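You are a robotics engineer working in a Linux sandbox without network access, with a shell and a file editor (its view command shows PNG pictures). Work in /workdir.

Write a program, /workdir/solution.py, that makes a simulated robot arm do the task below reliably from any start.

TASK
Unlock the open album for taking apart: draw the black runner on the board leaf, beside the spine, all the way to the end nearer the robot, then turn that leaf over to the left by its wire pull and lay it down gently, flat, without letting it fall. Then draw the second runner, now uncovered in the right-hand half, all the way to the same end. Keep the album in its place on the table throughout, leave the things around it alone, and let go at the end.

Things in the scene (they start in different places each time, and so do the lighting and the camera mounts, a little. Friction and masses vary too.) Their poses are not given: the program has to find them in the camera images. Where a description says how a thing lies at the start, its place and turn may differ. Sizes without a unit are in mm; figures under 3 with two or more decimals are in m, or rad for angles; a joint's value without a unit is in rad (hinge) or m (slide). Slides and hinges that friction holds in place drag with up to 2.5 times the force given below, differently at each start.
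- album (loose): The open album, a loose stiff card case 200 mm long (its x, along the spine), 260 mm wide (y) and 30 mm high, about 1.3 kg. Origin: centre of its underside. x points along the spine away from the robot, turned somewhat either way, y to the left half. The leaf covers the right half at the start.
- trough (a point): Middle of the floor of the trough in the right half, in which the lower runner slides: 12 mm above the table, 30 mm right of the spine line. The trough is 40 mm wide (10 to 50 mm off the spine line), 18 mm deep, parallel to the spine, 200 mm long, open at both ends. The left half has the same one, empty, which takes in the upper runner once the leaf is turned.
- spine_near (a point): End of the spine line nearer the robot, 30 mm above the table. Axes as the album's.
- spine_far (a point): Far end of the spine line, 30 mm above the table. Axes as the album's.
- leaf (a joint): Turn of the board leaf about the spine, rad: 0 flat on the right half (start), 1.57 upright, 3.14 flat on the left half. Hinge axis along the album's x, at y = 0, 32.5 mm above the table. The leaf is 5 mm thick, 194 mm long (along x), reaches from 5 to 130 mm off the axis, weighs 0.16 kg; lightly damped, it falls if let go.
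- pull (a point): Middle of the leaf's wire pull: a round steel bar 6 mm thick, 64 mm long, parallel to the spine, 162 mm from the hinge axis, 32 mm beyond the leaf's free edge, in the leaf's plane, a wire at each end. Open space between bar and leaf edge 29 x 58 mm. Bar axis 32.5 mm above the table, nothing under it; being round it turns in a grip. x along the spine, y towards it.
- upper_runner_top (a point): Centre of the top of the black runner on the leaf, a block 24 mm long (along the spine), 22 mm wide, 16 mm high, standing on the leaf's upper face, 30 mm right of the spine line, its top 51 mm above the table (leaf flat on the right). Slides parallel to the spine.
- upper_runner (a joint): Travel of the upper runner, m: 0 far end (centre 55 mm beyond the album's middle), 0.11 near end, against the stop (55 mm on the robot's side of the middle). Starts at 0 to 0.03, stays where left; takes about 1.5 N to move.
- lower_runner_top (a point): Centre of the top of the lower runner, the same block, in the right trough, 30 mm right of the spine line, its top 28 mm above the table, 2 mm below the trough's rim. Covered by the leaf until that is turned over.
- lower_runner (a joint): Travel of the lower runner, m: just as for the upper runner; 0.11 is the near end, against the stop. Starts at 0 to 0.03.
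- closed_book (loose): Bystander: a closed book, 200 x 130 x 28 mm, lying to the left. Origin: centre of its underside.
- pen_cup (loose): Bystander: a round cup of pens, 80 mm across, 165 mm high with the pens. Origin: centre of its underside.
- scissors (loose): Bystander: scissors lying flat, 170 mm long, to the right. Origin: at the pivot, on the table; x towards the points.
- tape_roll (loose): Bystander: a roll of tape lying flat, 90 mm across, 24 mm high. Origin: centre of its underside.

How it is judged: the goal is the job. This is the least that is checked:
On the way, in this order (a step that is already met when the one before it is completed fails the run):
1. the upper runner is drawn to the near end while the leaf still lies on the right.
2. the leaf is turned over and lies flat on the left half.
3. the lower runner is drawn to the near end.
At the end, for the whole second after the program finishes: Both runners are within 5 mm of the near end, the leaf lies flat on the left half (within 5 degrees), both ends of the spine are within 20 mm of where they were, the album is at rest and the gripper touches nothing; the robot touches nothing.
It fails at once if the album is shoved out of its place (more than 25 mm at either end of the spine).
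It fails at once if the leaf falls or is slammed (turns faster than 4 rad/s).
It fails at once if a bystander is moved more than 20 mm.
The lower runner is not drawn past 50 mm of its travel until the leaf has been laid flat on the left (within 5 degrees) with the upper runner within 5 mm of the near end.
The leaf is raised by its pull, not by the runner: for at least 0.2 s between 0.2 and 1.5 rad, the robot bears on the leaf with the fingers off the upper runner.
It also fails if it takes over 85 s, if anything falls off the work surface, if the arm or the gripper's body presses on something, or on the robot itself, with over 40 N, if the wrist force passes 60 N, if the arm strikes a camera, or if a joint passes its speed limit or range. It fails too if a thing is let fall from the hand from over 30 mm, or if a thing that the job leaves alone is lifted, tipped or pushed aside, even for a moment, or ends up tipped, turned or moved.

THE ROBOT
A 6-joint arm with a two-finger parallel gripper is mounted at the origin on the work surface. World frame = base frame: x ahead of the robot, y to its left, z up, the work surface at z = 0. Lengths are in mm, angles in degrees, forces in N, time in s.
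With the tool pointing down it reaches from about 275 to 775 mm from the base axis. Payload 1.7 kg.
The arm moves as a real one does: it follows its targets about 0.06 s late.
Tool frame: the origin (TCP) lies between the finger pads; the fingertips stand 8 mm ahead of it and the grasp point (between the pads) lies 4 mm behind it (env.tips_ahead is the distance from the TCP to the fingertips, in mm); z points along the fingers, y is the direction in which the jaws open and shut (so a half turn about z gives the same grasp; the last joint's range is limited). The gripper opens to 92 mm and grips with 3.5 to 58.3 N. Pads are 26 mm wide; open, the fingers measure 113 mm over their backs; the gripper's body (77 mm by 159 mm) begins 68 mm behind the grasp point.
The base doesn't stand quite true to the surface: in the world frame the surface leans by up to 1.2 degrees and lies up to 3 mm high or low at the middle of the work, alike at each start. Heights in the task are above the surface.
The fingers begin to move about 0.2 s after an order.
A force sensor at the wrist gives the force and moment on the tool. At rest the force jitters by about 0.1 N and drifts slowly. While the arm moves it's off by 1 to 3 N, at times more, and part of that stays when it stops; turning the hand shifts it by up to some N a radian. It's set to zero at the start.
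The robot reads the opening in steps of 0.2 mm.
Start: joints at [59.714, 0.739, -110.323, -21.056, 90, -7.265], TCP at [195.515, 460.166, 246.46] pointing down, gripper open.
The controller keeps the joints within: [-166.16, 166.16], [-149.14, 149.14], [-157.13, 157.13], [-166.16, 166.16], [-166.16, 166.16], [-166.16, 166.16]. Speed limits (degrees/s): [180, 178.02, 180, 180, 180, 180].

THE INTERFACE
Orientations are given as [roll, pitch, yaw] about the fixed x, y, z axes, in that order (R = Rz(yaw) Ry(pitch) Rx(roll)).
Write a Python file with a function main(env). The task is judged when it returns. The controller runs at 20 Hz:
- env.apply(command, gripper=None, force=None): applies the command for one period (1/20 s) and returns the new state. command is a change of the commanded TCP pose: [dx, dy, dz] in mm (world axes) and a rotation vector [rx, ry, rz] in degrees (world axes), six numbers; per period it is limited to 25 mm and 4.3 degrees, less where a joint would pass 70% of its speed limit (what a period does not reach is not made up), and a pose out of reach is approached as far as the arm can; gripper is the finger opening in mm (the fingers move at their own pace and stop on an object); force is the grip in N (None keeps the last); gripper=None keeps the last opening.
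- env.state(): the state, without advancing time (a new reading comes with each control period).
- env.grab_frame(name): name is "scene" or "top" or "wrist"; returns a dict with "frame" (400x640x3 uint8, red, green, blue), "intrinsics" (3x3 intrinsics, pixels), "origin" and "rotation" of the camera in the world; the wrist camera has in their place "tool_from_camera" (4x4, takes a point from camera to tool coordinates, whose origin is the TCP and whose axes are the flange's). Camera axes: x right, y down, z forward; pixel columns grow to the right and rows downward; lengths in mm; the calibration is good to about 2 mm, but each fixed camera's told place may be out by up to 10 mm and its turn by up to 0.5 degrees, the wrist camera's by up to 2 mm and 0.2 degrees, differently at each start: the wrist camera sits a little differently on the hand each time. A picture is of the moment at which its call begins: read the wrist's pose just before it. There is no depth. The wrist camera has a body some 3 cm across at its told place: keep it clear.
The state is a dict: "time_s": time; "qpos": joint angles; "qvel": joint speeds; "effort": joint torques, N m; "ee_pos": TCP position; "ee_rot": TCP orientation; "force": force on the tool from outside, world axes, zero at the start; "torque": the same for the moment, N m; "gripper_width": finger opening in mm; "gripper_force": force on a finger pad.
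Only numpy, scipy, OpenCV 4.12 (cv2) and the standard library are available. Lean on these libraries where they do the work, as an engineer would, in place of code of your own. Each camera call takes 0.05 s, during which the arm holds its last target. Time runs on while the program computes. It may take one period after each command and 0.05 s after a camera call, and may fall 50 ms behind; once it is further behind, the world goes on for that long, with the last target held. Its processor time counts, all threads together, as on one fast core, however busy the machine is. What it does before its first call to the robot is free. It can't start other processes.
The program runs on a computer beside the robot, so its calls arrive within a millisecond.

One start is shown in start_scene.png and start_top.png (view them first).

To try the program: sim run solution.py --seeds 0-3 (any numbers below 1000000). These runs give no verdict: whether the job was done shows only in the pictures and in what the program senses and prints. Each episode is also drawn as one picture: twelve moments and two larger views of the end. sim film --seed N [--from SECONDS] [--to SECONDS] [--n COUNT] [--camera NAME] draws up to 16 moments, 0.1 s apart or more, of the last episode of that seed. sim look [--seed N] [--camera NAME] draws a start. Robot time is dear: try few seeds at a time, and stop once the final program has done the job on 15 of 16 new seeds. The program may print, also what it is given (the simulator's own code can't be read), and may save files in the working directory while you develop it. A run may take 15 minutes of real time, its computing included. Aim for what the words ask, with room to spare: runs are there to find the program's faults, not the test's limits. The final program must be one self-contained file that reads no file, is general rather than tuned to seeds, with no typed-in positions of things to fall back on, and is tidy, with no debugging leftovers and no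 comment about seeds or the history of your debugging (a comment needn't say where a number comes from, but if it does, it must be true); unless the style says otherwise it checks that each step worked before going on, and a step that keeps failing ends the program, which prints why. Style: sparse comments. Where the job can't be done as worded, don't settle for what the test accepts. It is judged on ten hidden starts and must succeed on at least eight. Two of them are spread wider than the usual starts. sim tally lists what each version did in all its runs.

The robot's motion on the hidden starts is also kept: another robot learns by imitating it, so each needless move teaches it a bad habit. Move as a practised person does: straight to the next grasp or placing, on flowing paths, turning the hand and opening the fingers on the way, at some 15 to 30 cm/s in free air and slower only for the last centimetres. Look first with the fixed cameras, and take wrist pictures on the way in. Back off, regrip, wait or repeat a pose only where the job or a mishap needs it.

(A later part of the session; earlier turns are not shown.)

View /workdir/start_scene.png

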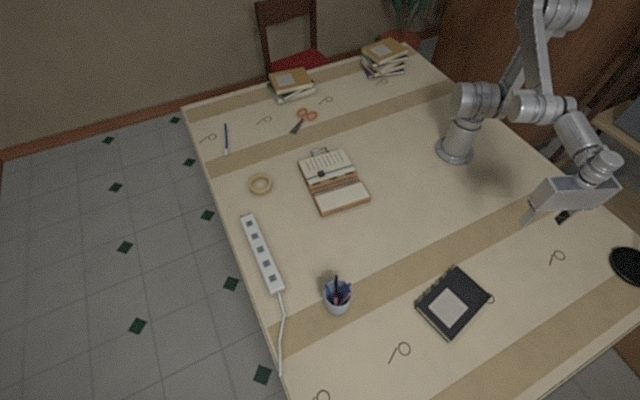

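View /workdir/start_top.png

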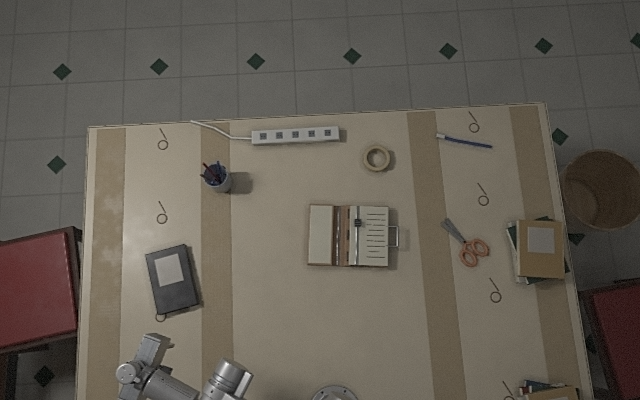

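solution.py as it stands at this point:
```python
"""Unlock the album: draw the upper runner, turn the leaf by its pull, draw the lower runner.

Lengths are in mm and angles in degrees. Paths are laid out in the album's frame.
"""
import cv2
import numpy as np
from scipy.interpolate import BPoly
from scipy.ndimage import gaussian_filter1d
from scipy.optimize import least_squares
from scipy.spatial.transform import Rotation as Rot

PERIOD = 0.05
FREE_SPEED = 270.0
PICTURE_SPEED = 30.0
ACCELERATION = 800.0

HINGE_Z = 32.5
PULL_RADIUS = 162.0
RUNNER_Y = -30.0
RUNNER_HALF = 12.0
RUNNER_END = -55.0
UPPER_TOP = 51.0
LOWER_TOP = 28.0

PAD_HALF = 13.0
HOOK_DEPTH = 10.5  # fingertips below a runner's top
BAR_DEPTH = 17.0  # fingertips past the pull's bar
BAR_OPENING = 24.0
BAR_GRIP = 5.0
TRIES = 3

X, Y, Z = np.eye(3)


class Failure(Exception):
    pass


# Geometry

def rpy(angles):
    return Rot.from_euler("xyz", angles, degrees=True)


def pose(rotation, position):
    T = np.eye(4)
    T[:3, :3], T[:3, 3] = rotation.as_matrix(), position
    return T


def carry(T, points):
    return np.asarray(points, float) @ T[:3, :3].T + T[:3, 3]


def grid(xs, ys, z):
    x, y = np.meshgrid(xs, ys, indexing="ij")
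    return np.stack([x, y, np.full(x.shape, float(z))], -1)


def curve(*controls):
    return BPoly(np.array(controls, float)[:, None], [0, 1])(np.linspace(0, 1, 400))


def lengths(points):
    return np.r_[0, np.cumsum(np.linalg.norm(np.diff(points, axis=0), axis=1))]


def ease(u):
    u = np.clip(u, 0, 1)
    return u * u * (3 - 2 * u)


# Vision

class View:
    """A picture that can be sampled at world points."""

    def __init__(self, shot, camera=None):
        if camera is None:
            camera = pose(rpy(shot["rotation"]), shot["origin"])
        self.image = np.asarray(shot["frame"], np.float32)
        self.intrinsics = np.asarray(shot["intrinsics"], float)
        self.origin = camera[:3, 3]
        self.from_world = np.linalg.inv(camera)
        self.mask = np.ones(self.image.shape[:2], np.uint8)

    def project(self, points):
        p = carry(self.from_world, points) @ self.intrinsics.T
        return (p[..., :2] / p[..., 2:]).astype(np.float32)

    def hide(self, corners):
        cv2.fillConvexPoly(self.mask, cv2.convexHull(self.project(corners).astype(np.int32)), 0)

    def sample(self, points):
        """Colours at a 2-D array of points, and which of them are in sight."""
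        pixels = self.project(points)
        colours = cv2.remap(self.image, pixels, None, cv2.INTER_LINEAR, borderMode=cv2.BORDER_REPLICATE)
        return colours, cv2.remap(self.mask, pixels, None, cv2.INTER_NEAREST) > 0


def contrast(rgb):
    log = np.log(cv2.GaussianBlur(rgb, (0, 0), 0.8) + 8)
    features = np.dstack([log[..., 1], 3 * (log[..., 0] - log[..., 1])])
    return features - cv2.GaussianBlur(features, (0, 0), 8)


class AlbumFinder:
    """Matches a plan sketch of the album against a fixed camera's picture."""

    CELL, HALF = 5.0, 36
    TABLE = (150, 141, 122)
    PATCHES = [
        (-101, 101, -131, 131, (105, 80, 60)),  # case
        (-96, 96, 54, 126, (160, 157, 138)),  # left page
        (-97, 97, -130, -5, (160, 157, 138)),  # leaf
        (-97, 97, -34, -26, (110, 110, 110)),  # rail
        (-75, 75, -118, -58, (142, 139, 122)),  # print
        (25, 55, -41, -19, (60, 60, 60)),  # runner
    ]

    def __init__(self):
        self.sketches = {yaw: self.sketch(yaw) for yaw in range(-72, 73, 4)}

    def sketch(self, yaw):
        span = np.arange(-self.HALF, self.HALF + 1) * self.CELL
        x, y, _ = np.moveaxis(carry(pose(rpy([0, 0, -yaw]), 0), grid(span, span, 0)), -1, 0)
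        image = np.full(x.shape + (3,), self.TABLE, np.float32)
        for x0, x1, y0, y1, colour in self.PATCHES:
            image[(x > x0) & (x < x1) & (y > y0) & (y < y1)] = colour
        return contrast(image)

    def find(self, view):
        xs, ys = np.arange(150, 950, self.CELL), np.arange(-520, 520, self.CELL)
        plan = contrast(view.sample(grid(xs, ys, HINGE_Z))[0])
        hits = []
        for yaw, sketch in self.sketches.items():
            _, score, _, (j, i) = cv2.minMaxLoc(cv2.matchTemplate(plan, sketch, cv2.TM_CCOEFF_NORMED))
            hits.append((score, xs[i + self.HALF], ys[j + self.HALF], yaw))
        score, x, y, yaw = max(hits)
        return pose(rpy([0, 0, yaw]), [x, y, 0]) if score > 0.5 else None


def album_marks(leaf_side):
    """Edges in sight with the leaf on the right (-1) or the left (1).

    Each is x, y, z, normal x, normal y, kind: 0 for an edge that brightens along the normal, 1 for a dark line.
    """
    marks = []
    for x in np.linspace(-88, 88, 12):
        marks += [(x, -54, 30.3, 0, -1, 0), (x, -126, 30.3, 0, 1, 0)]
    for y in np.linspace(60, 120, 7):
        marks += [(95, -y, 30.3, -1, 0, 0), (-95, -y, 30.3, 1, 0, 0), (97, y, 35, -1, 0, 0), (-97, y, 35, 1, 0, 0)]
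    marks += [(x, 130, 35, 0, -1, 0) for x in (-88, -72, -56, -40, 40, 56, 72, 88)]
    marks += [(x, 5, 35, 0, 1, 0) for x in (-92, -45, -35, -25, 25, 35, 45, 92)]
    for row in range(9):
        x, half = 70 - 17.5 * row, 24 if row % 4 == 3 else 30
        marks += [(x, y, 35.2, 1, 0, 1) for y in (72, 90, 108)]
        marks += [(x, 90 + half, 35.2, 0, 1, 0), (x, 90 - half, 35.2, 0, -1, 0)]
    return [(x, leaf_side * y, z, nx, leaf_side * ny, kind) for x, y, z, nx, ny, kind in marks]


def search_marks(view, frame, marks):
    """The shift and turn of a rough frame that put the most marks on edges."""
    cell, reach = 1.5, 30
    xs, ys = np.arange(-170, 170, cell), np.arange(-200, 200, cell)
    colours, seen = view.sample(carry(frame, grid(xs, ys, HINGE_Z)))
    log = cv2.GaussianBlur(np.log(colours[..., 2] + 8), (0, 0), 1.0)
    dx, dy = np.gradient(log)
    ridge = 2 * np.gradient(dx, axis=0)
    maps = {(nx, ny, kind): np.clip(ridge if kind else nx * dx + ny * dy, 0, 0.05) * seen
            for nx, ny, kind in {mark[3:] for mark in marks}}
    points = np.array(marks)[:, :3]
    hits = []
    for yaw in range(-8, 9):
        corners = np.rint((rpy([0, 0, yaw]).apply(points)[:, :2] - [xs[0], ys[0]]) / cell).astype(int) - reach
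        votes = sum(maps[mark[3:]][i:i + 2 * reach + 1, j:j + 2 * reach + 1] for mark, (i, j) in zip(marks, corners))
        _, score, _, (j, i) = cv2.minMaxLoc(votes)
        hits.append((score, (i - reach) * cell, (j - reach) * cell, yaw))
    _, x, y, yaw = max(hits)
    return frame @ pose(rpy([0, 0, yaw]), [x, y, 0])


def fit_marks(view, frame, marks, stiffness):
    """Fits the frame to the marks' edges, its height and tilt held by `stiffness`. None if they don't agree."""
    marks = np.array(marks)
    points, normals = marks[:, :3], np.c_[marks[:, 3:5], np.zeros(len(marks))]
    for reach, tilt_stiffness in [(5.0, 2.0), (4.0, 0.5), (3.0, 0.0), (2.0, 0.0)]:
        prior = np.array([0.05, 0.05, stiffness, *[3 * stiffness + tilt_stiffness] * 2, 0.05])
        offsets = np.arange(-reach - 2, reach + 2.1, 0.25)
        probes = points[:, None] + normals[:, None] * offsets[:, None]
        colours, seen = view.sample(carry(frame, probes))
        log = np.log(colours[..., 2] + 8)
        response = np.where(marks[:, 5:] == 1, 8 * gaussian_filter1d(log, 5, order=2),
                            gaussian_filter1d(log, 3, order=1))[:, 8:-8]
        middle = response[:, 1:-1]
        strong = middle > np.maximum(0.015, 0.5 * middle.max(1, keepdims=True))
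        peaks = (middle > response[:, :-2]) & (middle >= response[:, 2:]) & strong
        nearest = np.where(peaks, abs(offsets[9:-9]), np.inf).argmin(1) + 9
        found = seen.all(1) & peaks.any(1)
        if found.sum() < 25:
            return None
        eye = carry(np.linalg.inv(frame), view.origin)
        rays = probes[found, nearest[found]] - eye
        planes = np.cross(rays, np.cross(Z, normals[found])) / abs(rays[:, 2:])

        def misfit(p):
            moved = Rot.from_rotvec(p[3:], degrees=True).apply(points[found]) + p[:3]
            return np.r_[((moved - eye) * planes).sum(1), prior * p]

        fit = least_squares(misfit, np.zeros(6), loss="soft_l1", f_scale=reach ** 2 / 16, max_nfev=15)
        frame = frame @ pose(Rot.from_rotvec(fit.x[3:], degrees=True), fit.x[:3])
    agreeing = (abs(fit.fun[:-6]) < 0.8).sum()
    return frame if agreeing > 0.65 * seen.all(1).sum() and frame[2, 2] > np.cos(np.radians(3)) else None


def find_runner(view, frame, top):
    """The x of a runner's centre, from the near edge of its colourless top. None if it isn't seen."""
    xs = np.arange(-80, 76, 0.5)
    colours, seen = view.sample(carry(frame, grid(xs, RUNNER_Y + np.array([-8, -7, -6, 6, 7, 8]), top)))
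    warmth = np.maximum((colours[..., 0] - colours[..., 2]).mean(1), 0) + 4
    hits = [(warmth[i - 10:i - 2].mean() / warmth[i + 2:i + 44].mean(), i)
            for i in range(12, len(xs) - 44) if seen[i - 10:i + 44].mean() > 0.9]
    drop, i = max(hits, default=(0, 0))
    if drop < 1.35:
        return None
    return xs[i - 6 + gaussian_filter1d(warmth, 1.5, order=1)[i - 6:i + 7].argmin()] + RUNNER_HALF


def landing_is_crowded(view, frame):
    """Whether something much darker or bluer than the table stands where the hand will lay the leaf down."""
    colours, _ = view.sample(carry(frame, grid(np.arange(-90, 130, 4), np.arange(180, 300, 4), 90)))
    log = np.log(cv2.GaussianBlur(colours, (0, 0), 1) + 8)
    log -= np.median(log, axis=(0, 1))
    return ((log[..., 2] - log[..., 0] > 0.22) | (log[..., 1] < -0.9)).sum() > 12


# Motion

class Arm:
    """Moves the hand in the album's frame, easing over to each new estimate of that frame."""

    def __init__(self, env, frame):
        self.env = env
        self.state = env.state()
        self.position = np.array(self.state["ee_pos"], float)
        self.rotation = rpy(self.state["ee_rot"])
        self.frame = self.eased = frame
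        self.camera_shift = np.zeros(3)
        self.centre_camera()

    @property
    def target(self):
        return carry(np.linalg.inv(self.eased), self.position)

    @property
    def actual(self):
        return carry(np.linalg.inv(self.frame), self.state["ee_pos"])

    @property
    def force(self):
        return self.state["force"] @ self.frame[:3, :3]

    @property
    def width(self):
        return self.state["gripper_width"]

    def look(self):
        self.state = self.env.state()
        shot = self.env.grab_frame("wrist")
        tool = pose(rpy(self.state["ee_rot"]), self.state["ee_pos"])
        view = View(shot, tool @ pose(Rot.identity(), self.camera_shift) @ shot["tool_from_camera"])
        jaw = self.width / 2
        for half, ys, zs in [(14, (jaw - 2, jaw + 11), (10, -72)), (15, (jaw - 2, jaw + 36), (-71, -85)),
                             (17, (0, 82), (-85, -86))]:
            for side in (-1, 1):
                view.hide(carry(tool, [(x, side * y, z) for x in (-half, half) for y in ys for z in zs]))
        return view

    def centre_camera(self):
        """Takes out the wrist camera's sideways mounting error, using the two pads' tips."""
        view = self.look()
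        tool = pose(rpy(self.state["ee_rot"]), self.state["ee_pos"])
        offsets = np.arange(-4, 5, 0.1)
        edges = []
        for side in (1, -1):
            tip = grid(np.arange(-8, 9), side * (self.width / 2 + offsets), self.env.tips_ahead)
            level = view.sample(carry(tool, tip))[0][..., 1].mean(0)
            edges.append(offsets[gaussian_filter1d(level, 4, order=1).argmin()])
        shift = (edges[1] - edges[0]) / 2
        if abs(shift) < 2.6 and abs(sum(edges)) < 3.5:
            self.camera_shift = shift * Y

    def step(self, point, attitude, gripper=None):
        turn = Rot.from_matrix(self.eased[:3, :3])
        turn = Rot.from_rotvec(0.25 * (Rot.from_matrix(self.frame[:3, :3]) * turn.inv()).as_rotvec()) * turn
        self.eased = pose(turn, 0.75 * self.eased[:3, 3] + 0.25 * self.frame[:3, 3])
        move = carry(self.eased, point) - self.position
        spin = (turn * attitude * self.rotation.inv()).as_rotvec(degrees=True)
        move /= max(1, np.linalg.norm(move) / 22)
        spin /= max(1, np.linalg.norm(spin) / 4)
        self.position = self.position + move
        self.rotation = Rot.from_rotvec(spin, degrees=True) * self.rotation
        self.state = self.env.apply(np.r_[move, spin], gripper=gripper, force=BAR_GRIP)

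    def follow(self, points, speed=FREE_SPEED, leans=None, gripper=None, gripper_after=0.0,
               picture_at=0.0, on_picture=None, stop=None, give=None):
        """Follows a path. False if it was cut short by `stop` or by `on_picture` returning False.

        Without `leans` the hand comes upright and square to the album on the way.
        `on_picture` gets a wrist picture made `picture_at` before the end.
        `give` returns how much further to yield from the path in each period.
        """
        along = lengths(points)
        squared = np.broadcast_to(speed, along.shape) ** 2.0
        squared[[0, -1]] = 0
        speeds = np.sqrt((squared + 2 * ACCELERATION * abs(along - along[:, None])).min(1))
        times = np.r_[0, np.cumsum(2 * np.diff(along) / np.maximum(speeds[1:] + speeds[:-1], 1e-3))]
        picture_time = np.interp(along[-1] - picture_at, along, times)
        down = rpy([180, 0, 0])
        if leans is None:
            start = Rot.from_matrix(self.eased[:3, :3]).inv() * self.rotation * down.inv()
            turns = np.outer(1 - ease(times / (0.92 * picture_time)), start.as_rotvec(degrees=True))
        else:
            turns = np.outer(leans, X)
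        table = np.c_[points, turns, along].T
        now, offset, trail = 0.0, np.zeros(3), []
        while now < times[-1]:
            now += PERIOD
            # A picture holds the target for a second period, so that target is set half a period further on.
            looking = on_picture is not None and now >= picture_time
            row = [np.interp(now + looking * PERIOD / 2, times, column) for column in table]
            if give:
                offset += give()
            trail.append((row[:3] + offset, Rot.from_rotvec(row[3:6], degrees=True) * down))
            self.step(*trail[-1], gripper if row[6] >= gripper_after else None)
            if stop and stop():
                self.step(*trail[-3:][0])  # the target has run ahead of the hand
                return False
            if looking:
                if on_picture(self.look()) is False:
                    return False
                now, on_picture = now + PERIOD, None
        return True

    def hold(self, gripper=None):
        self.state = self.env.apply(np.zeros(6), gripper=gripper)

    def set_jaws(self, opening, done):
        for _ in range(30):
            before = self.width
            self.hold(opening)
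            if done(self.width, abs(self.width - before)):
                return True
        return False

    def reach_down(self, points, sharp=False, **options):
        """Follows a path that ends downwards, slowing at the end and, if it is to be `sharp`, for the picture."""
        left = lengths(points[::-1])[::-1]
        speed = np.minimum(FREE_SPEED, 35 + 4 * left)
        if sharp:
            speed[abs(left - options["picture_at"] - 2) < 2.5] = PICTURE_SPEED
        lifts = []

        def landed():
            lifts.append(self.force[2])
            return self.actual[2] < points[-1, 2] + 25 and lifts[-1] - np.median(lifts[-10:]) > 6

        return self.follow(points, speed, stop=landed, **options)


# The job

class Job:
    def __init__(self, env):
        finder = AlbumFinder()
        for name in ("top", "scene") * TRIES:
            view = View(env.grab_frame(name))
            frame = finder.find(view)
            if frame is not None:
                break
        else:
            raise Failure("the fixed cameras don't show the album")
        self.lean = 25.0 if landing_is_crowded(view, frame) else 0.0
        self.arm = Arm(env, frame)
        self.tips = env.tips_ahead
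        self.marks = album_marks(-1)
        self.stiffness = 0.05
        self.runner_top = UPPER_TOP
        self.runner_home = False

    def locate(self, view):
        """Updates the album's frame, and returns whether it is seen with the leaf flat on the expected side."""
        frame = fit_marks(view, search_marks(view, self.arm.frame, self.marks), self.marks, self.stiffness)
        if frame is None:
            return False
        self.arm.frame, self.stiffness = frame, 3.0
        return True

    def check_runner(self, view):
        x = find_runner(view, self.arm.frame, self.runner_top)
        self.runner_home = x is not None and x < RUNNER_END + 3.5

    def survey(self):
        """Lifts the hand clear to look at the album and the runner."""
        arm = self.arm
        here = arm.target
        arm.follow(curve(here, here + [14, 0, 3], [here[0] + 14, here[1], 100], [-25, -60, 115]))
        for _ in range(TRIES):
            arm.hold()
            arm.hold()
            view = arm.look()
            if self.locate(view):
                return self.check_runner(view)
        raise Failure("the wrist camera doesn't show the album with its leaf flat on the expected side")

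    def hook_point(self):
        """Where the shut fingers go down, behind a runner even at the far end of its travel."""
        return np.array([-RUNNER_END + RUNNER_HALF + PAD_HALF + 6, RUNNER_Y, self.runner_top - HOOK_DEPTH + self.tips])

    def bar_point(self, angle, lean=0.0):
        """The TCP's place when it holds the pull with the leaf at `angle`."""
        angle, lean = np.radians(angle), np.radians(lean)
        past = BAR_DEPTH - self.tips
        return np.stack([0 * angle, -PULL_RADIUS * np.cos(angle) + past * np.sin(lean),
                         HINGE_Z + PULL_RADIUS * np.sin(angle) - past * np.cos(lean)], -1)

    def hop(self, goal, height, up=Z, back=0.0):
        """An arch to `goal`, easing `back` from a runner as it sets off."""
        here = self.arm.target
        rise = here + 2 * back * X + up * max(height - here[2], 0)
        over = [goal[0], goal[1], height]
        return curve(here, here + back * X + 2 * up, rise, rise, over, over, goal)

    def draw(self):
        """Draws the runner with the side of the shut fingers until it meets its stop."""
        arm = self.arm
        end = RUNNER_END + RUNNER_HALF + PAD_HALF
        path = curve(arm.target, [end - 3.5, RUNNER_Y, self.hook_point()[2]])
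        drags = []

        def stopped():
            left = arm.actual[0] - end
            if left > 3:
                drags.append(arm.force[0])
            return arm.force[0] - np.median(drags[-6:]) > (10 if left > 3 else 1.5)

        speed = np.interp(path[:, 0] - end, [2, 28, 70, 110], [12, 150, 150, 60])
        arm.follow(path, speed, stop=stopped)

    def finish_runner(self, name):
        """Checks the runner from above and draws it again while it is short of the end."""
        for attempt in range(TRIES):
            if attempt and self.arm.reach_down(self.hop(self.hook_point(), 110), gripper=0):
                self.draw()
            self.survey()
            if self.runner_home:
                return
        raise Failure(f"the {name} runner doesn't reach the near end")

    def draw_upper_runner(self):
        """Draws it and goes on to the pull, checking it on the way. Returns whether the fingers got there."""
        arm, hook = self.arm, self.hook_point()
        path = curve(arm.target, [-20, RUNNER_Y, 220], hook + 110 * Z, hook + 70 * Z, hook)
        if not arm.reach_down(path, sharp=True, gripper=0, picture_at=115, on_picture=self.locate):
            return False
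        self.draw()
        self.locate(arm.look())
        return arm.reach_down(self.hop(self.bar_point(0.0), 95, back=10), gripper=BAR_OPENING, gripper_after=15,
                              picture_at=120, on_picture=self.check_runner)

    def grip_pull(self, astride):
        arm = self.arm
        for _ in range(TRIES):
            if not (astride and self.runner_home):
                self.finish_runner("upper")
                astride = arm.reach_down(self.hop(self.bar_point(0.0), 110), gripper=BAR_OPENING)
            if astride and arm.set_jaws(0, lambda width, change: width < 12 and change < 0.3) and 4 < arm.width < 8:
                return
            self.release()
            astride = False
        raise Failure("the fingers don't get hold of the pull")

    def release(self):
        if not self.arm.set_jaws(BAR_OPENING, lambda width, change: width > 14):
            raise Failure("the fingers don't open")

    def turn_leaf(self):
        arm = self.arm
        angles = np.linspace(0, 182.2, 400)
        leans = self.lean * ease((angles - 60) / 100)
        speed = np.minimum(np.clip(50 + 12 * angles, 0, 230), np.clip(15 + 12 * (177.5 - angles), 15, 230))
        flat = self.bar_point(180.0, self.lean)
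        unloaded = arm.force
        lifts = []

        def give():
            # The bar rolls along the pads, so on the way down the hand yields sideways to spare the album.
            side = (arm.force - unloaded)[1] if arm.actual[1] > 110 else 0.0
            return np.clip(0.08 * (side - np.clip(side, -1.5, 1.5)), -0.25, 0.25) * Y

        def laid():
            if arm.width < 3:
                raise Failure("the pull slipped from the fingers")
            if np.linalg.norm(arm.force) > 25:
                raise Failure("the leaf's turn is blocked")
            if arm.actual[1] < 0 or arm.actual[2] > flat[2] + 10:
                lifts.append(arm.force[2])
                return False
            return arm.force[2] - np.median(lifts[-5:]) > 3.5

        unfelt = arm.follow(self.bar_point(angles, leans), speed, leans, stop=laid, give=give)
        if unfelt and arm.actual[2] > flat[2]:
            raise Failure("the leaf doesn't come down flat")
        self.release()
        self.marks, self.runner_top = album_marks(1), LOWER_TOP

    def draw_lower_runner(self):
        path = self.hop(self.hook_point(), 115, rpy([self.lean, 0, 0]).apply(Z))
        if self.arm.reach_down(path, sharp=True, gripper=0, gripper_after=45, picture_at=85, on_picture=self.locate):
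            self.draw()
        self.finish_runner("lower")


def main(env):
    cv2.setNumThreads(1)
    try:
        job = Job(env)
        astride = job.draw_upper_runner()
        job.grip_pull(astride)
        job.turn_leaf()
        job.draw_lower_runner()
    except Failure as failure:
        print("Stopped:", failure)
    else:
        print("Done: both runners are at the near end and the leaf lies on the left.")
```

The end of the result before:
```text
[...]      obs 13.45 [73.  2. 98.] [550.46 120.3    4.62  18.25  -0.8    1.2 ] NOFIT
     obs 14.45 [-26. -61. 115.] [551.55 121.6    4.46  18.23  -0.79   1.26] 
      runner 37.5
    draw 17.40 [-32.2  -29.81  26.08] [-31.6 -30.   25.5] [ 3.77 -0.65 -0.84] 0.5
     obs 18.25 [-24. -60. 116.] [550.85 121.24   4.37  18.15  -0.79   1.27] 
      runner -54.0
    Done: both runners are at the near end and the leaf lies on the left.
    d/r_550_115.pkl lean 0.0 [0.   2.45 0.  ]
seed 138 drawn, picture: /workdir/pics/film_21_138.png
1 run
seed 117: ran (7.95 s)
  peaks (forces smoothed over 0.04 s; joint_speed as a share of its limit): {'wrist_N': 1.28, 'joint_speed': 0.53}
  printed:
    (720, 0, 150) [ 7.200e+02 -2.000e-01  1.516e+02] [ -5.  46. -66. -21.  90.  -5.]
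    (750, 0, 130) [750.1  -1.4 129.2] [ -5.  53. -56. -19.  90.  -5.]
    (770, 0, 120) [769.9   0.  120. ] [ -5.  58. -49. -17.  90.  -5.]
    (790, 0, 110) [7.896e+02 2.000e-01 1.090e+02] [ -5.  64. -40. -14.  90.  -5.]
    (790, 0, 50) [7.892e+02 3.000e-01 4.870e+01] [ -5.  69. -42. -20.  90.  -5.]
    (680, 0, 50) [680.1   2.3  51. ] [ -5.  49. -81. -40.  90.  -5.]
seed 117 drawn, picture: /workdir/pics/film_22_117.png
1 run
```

```bash
cd /workdir; python3 - <<'E'
s=open('solution.py').read()
def rep(a,b):
    global s
    assert s.count(a)==1,a
    s=s.replace(a,b)
rep("end - 3.5, RUNNER_Y","end - 4.5, RUNNER_Y")
rep("        self.stiffness = 0.05\n","        self.spines = []\n")
rep("""        frame = fit_marks(view, search_marks(view, self.arm.frame, self.marks), self.marks, self.stiffness)
""","""        rough = search_marks(view, self.arm.frame, self.marks)
        frame = fit_marks(view, rough, self.marks, stiffness=3.0 if self.spines else 0.05)
""")
rep("        self.arm.frame, self.stiffness = frame, 3.0\n","        self.arm.frame = frame\n        self.spines.append(carry(frame, SPINE_ENDS))\n")
rep("HINGE_Z = 32.5\n","SPINE_ENDS = [(-100, 0, 30), (100, 0, 30)]\nHINGE_Z = 32.5\n")
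rep("x < RUNNER_END + 3.5\n","x < RUNNER_END + 3.5\n        print(\"Runner not seen.\" if x is None else f\"Runner seen {x - RUNNER_END:.1f} mm from the near end.\")\n")
rep("""        print("Done: both runners are at the near end and the leaf lies on the left.")""","""        shift = np.linalg.norm(job.spines[-1] - job.spines[0], axis=1).max()
        print(f"Done: both runners drawn, the leaf flat on the left, the spine {shift:.1f} mm from its place.")""")
rep("""    def grip_pull(self, astride):
""","""    def grip_pull(self, astride):
        \"\"\"Grips the bar, going back to the upper runner first if it wasn't seen at its end.\"\"\"
""")
open('solution.py','w').write(s)
E
sed -n '/^# The job/,$p' solution.py; sim run solution.py --seeds 2000-2007 | grep -v drawn,\ picture
```

```text
# The job

class Job:
    def __init__(self, env):
        finder = AlbumFinder()
        for name in ("top", "scene") * TRIES:
            view = View(env.grab_frame(name))
            frame = finder.find(view)
            if frame is not None:
                break
        else:
            raise Failure("the fixed cameras don't show the album")
        self.lean = 25.0 if landing_is_crowded(view, frame) else 0.0
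        self.arm = Arm(env, frame)
        self.tips = env.tips_ahead
        self.marks = album_marks(-1)
        self.spines = []
        self.runner_top = UPPER_TOP
        self.runner_home = False

    def locate(self, view):
        """Updates the album's frame, and returns whether it is seen with the leaf flat on the expected side."""
        rough = search_marks(view, self.arm.frame, self.marks)
        frame = fit_marks(view, rough, self.marks, stiffness=3.0 if self.spines else 0.05)
        if frame is None:
            return False
        self.arm.frame = frame
        self.spines.append(carry(frame, SPINE_ENDS))
        return True

    def check_runner(self, view):
        x = find_runner(view, self.arm.frame, self.runner_top)
        self.runner_home = x is not None and x < RUNNER_END + 3.5
        print("Runner not seen." if x is None else f"Runner seen {x - RUNNER_END:.1f} mm from the near end.")

    def survey(self):
        """Lifts the hand clear to look at the album and the runner."""
        arm = self.arm
        here = arm.target
        arm.follow(curve(here, here + [14, 0, 3], [here[0] + 14, here[1], 100], [-25, -60, 115]))
        for _ in range(TRIES):
            arm.hold()
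            arm.hold()
            view = arm.look()
            if self.locate(view):
                return self.check_runner(view)
        raise Failure("the wrist camera doesn't show the album with its leaf flat on the expected side")

    def hook_point(self):
        """Where the shut fingers go down, behind a runner even at the far end of its travel."""
        return np.array([-RUNNER_END + RUNNER_HALF + PAD_HALF + 6, RUNNER_Y, self.runner_top - HOOK_DEPTH + self.tips])

    def bar_point(self, angle, lean=0.0):
        """The TCP's place when it holds the pull with the leaf at `angle`."""
        angle, lean = np.radians(angle), np.radians(lean)
        past = BAR_DEPTH - self.tips
        return np.stack([0 * angle, -PULL_RADIUS * np.cos(angle) + past * np.sin(lean),
                         HINGE_Z + PULL_RADIUS * np.sin(angle) - past * np.cos(lean)], -1)

    def hop(self, goal, height, up=Z, back=0.0):
        """An arch to `goal`, easing `back` from a runner as it sets off."""
        here = self.arm.target
        rise = here + 2 * back * X + up * max(height - here[2], 0)
        over = [goal[0], goal[1], height]
        return curve(here, here + back * X + 2 * up, rise, rise, over, over, goal)

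    def draw(self):
        """Draws the runner with the side of the shut fingers until it meets its stop."""
        arm = self.arm
        end = RUNNER_END + RUNNER_HALF + PAD_HALF
        path = curve(arm.target, [end - 4.5, RUNNER_Y, self.hook_point()[2]])
        drags = []

        def stopped():
            left = arm.actual[0] - end
            if left > 3:
                drags.append(arm.force[0])
            return arm.force[0] - np.median(drags[-6:]) > (10 if left > 3 else 1.5)

        speed = np.interp(path[:, 0] - end, [2, 28, 70, 110], [12, 150, 150, 60])
        arm.follow(path, speed, stop=stopped)

    def finish_runner(self, name):
        """Checks the runner from above and draws it again while it is short of the end."""
        for attempt in range(TRIES):
            if attempt and self.arm.reach_down(self.hop(self.hook_point(), 110), gripper=0):
                self.draw()
            self.survey()
            if self.runner_home:
                return
        raise Failure(f"the {name} runner doesn't reach the near end")

    def draw_upper_runner(self):
        """Draws it and goes on to the pull, checking it on the way. Returns whether the fingers got there."""
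        arm, hook = self.arm, self.hook_point()
        path = curve(arm.target, [-20, RUNNER_Y, 220], hook + 110 * Z, hook + 70 * Z, hook)
        if not arm.reach_down(path, sharp=True, gripper=0, picture_at=115, on_picture=self.locate):
            return False
        self.draw()
        self.locate(arm.look())
        return arm.reach_down(self.hop(self.bar_point(0.0), 95, back=10), gripper=BAR_OPENING, gripper_after=15,
                              picture_at=120, on_picture=self.check_runner)

    def grip_pull(self, astride):
        """Grips the bar, going back to the upper runner first if it wasn't seen at its end."""
        arm = self.arm
        for _ in range(TRIES):
            if not (astride and self.runner_home):
                self.finish_runner("upper")
                astride = arm.reach_down(self.hop(self.bar_point(0.0), 110), gripper=BAR_OPENING)
            if astride and arm.set_jaws(0, lambda width, change: width < 12 and change < 0.3) and 4 < arm.width < 8:
                return
            self.release()
            astride = False
        raise Failure("the fingers don't get hold of the pull")

    def release(self):
        if not self.arm.set_jaws(BAR_OPENING, lambda width, change: width > 14):
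            raise Failure("the fingers don't open")

    def turn_leaf(self):
        arm = self.arm
        angles = np.linspace(0, 182.2, 400)
        leans = self.lean * ease((angles - 60) / 100)
        speed = np.minimum(np.clip(50 + 12 * angles, 0, 230), np.clip(15 + 12 * (177.5 - angles), 15, 230))
        flat = self.bar_point(180.0, self.lean)
        unloaded = arm.force
        lifts = []

        def give():
            # The bar rolls along the pads, so on the way down the hand yields sideways to spare the album.
            side = (arm.force - unloaded)[1] if arm.actual[1] > 110 else 0.0
            return np.clip(0.08 * (side - np.clip(side, -1.5, 1.5)), -0.25, 0.25) * Y

        def laid():
            if arm.width < 3:
                raise Failure("the pull slipped from the fingers")
            if np.linalg.norm(arm.force) > 25:
                raise Failure("the leaf's turn is blocked")
            if arm.actual[1] < 0 or arm.actual[2] > flat[2] + 10:
                lifts.append(arm.force[2])
                return False
            return arm.force[2] - np.median(lifts[-5:]) > 3.5

        unfelt = arm.follow(self.bar_point(angles, leans), speed, leans, stop=laid, give=give)
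        if unfelt and arm.actual[2] > flat[2]:
            raise Failure("the leaf doesn't come down flat")
        self.release()
        self.marks, self.runner_top = album_marks(1), LOWER_TOP

    def draw_lower_runner(self):
        path = self.hop(self.hook_point(), 115, rpy([self.lean, 0, 0]).apply(Z))
        if self.arm.reach_down(path, sharp=True, gripper=0, gripper_after=45, picture_at=85, on_picture=self.locate):
            self.draw()
        self.finish_runner("lower")


def main(env):
    cv2.setNumThreads(1)
    try:
        job = Job(env)
        astride = job.draw_upper_runner()
        job.grip_pull(astride)
        job.turn_leaf()
        job.draw_lower_runner()
    except Failure as failure:
        print("Stopped:", failure)
    else:
        shift = np.linalg.norm(job.spines[-1] - job.spines[0], axis=1).max()
        print(f"Done: both runners drawn, the leaf flat on the left, the spine {shift:.1f} mm from its place.")
seed 2000: ran (16.65 s)
  peaks (forces smoothed over 0.04 s; joint_speed as a share of its limit): {'wrist_N': 9.49, 'joint_speed': 0.28}
  printed:
    Runner seen 1.5 mm from the near end.
    Runner seen 0.5 mm from the near end.
    Done: both runners drawn, the leaf flat on the left, the spine 2.1 mm from its place.
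seed 2001: ran (16.86 s, 0.06 s of it while the program computed)
  peaks (forces smoothed over 0.04 s; joint_speed as a share of its limit): {'wrist_N': 8.35, 'joint_speed': 0.23}
  printed:
    Runner seen 1.5 mm from the near end.
    Runner seen 0.5 mm from the near end.
    Done: both runners drawn, the leaf flat on the left, the spine 2.2 mm from its place.
seed 2002: ran (16.35 s, 0.05 s of it while the program computed)
  peaks (forces smoothed over 0.04 s; joint_speed as a share of its limit): {'wrist_N': 11.11, 'joint_speed': 0.32}
  printed:
    Runner seen 1.5 mm from the near end.
    Runner seen 0.5 mm from the near end.
    Done: both runners drawn, the leaf flat on the left, the spine 1.2 mm from its place.
seed 2003: ran (16.61 s, 0.06 s of it while the program computed)
  peaks (forces smoothed over 0.04 s; joint_speed as a share of its limit): {'wrist_N': 8.1, 'joint_speed': 0.24}
  printed:
    Runner seen 1.5 mm from the near end.
    Runner seen 1.0 mm from the near end.
    Done: both runners drawn, the leaf flat on the left, the spine 2.0 mm from its place.
seed 2004: ran (17.35 s)
  peaks (forces smoothed over 0.04 s; joint_speed as a share of its limit): {'wrist_N': 8.62, 'joint_speed': 0.34}
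  printed:
    Runner seen 1.5 mm from the near end.
    Runner seen 1.0 mm from the near end.
    Done: both runners drawn, the leaf flat on the left, the spine 3.9 mm from its place.
seed 2005: ran (16.7 s)
  peaks (forces smoothed over 0.04 s; joint_speed as a share of its limit): {'wrist_N': 8.63, 'joint_speed': 0.34}
  printed:
    Runner seen 2.0 mm from the near end.
    Runner seen 1.0 mm from the near end.
    Done: both runners drawn, the leaf flat on the left, the spine 2.2 mm from its place.
seed 2006: ran (16.65 s)
  peaks (forces smoothed over 0.04 s; joint_speed as a share of its limit): {'wrist_N': 9.97, 'joint_speed': 0.24}
  printed:
    Runner seen 1.5 mm from the near end.
    Runner seen 1.0 mm from the near end.
    Done: both runners drawn, the leaf flat on the left, the spine 4.4 mm from its place.
seed 2007: ran (17.05 s)
  peaks (forces smoothed over 0.04 s; joint_speed as a share of its limit): {'wrist_N': 10.53, 'joint_speed': 0.26}
  printed:
    Runner seen 1.5 mm from the near end.
    Runner seen 1.0 mm from the near end.
    Done: both runners drawn, the leaf flat on the left, the spine 0.7 mm from its place.
8 run
```

```bash
cd /workdir; sim run solution.py --seeds 2008-2015 | grep -v drawn,\ picture; sim tally; python3 - <<'E'
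import cv2,glob,numpy as np
o=[cv2.resize(cv2.imread(glob.glob(f'pics/film_*_{s}.png')[0])[675:],(630,240),interpolation=cv2.INTER_AREA) for s in range(2000,2016) if glob.glob(f'pics/film_*_{s}.png')]
print(len(o));o+=[o[0]*0]*(-len(o)%3)
cv2.imwrite('a.png',np.vstack([np.hstack(o[i:i+3]) for i in range(0,len(o),3)]))
E
```

View /workdir/a.png

```text
seed 2008: ran (16.8 s, 0.05 s of it while the program computed)
  peaks (forces smoothed over 0.04 s; joint_speed as a share of its limit): {'wrist_N': 7.91, 'joint_speed': 0.28}
  printed:
    Runner seen 0.5 mm from the near end.
    Runner seen 0.5 mm from the near end.
    Done: both runners drawn, the leaf flat on the left, the spine 5.8 mm from its place.
seed 2009: ran (16.5 s, 0.05 s of it while the program computed)
  peaks (forces smoothed over 0.04 s; joint_speed as a share of its limit): {'wrist_N': 9.13, 'joint_speed': 0.24}
  printed:
    Runner seen 1.5 mm from the near end.
    Runner seen 1.0 mm from the near end.
    Done: both runners drawn, the leaf flat on the left, the spine 0.4 mm from its place.
seed 2010: ran (16.5 s, 0.05 s of it while the program computed)
  peaks (forces smoothed over 0.04 s; joint_speed as a share of its limit): {'wrist_N': 9.37, 'joint_speed': 0.29}
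  printed:
    Runner seen 1.5 mm from the near end.
    Runner seen 0.5 mm from the near end.
    Done: both runners drawn, the leaf flat on the left, the spine 3.0 mm from its place.
seed 2011: ran (17.35 s, 0.05 s of it while the program computed)
  peaks (forces smoothed over 0.04 s; joint_speed as a share of its limit): {'wrist_N': 7.85, 'joint_speed': 0.27}
  printed:
    Runner seen 1.0 mm from the near end.
    Runner seen 1.0 mm from the near end.
    Done: both runners drawn, the leaf flat on the left, the spine 2.2 mm from its place.
seed 2012: ran (16.65 s)
  peaks (forces smoothed over 0.04 s; joint_speed as a share of its limit): {'wrist_N': 7.9, 'joint_speed': 0.25}
  printed:
    Runner seen 1.0 mm from the near end.
    Runner seen 0.5 mm from the near end.
    Done: both runners drawn, the leaf flat on the left, the spine 2.9 mm from its place.
seed 2013: ran (17.1 s)
  peaks (forces smoothed over 0.04 s; joint_speed as a share of its limit): {'wrist_N': 8.43, 'joint_speed': 0.24}
  printed:
    Runner seen 1.5 mm from the near end.
    Runner seen 1.0 mm from the near end.
    Done: both runners drawn, the leaf flat on the left, the spine 1.5 mm from its place.
seed 2014: ran (16.6 s)
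  peaks (forces smoothed over 0.04 s; joint_speed as a share of its limit): {'wrist_N': 7.18, 'joint_speed': 0.23}
  printed:
    Runner seen 1.0 mm from the near end.
    Runner seen 0.5 mm from the near end.
    Done: both runners drawn, the leaf flat on the left, the spine 1.9 mm from its place.
seed 2015: ran (17.2 s)
  peaks (forces smoothed over 0.04 s; joint_speed as a share of its limit): {'wrist_N': 9.68, 'joint_speed': 0.29}
  printed:
    Runner seen 2.0 mm from the near end.
    Runner seen 1.0 mm from the near end.
    Done: both runners drawn, the leaf flat on the left, the spine 2.5 mm from its place.
8 run
version 1, p0.py: 8 runs, on seeds 0-7; peak wrist force 0 N, highest fall 0 mm, largest shift of a thing to be left alone 0 mm
version 2, p1.py: 2 runs, on seeds 0-1; peak wrist force 1 N, highest fall 0 mm, largest shift of a thing to be left alone 0 mm
version 3, dev.py: 2 runs, on seeds 0-1; peak wrist force 16 N, highest fall 0 mm, largest shift of a thing to be left alone 8 mm
version 4, dev.py: 4 runs, on seeds 1,112,114,131; peak wrist force 10 N, highest fall 0 mm, largest shift of a thing to be left alone 4 mm
version 5, dev.py: 4 runs, on seeds 112,114,131,135; peak wrist force 10 N, highest fall 0 mm, largest shift of a thing to be left alone 2 mm
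version 6, inj.py: 1 runs, on seeds 138; peak wrist force 8 N, highest fall 0 mm, largest shift of a thing to be left alone 1 mm
version 7, p2.py: 1 runs, on seeds 117; peak wrist force 1 N, highest fall 0 mm, largest shift of a thing to be left alone 0 mm
version 8, solution.py as it stands: 16 runs, on seeds 2000-2015; peak wrist force 11 N, highest fall 0 mm, largest shift of a thing to be left alone 5 mm
16
```

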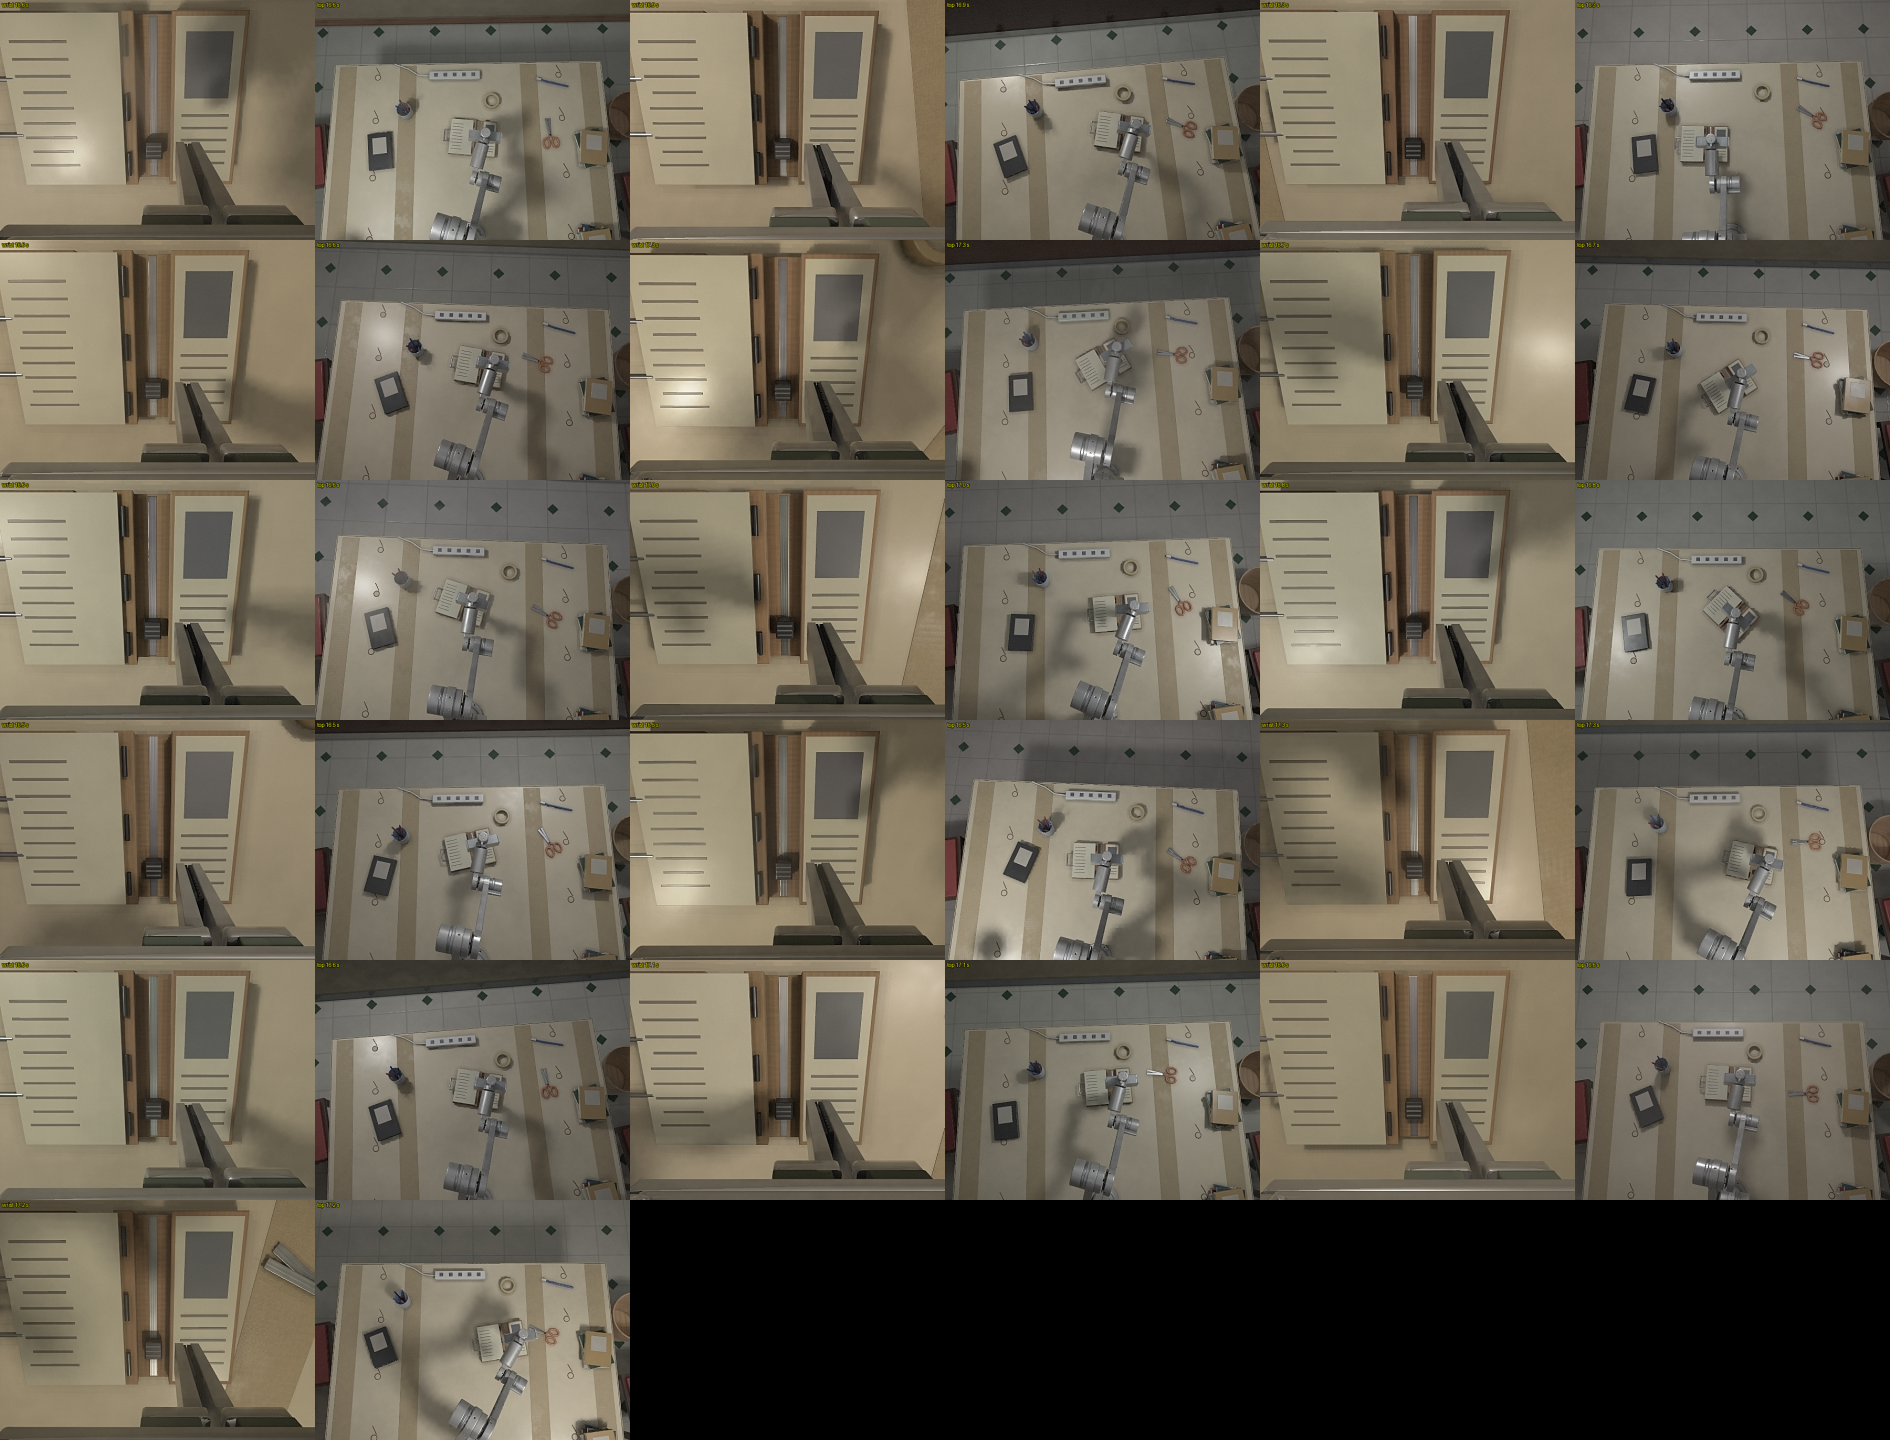

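```bash
cd /workdir; for s in $(seq 2000 2015); do sim film --seed $s --from 0 --to 16.3 --n 2 --camera top >/dev/null; done; python3 - <<'E'
import cv2,glob,numpy as np
o=[]
for s in range(2000,2016):
    im=cv2.imread(glob.glob(f'pics/part_*_{s}.png')[0]).astype('f4');w=im.shape[1]//2
    d=np.clip(128+2.5*cv2.GaussianBlur(im[:,w:2*w]-im[:,:w],(0,0),.7),0,255);h=len(d)
    o.append(cv2.resize(d[h//4:,w//8:7*w//8],(480,320)))
print(im.shape);cv2.imwrite('a.png',np.vstack([np.hstack(o[i:i+4]) for i in range(0,16,4)]))
E
mkdir -p scratch; mv p?.py v?.py coarse.py dev.py inj.py tail.py lg.py ob.py st.py d scratch/; ls
```

View /workdir/a.png

```text
(450, 1200, 3)
a.png
b.png
pics
scratch
solution.py
start_scene.png
start_top.png
[ WARN:0@0.329] global loadsave.cpp:1063 imwrite_ Unsupported depth image for selected encoder is fallbacked to CV_8U.
```

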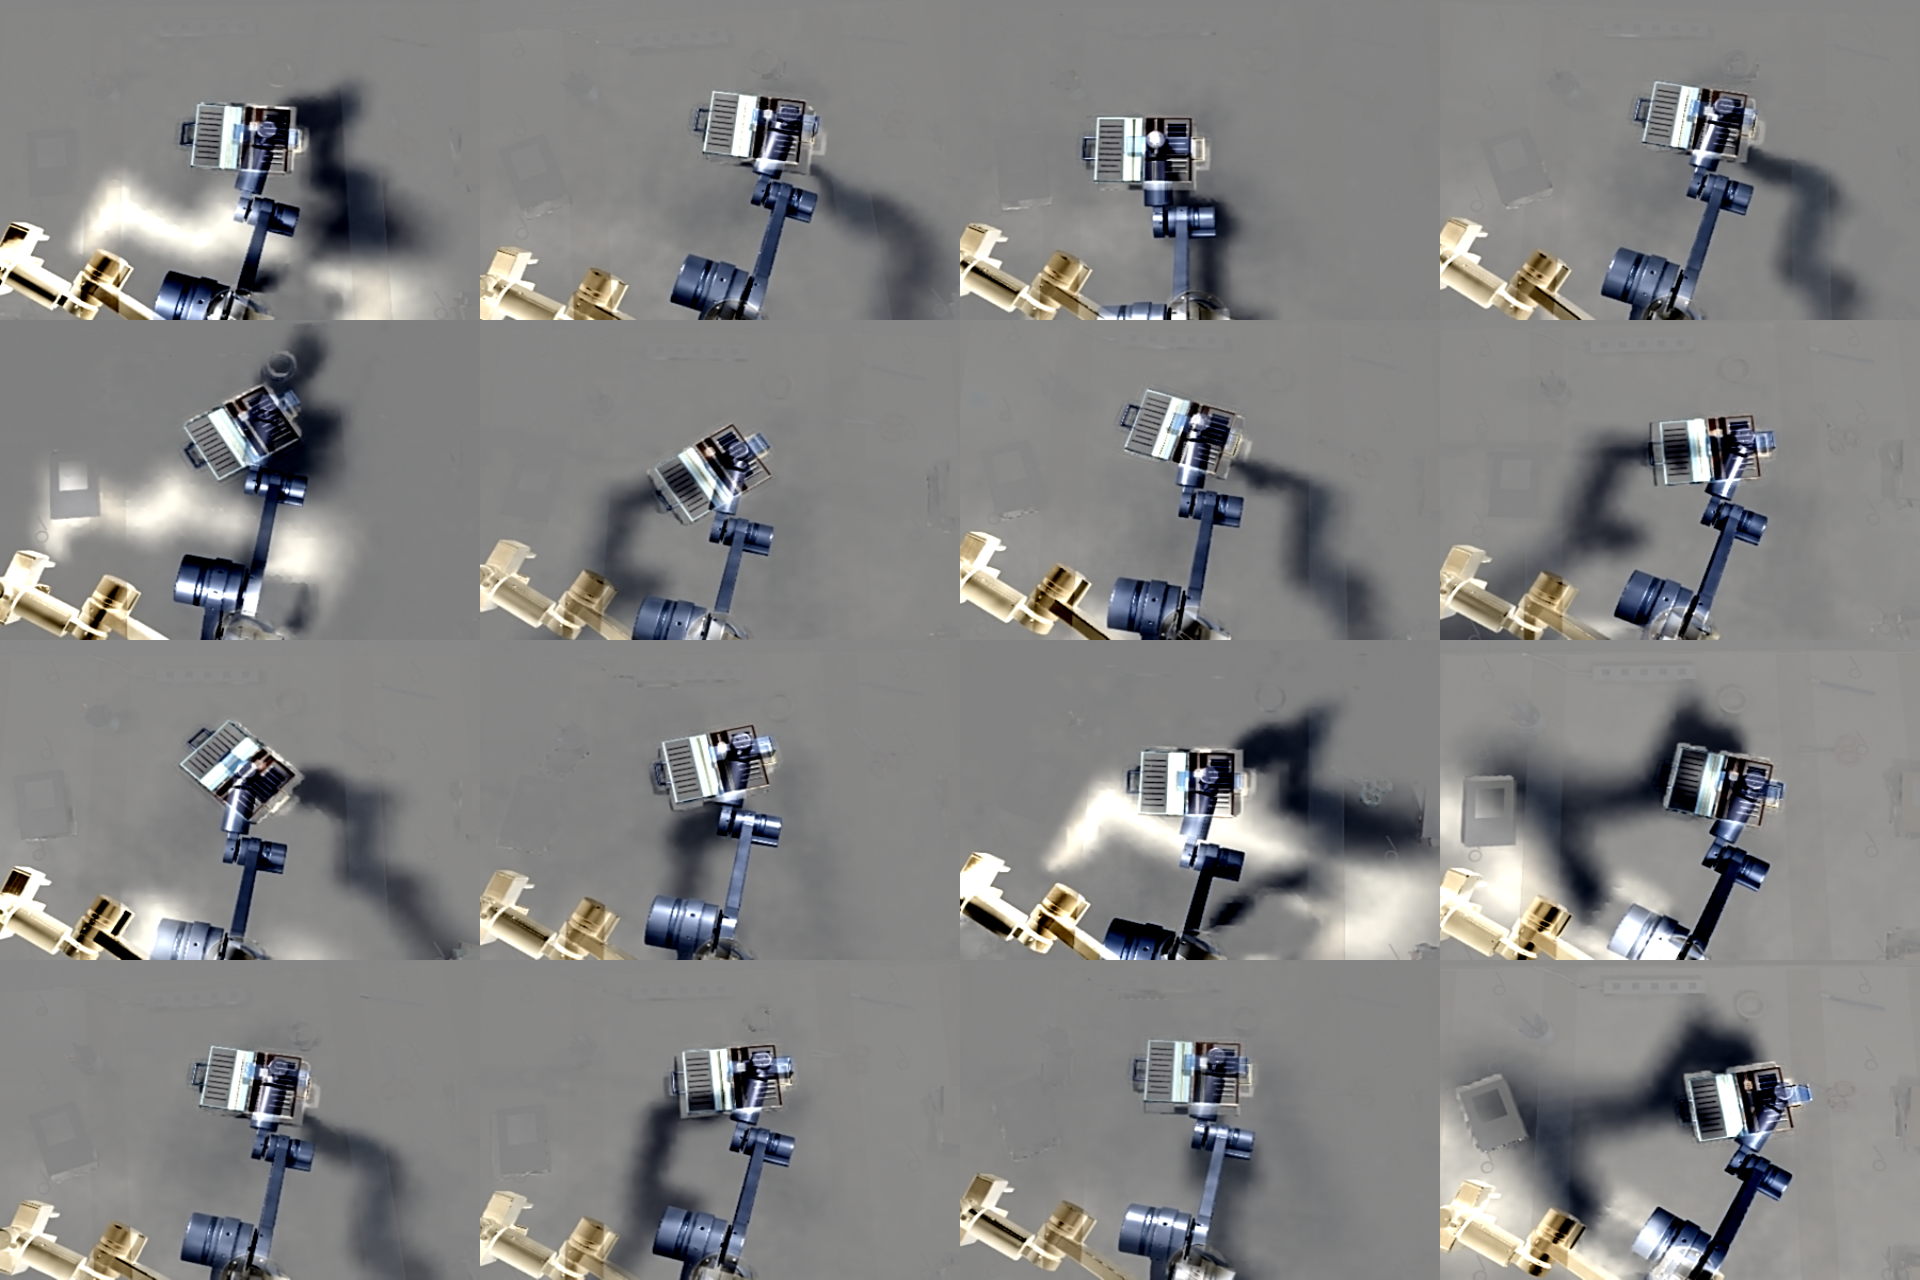

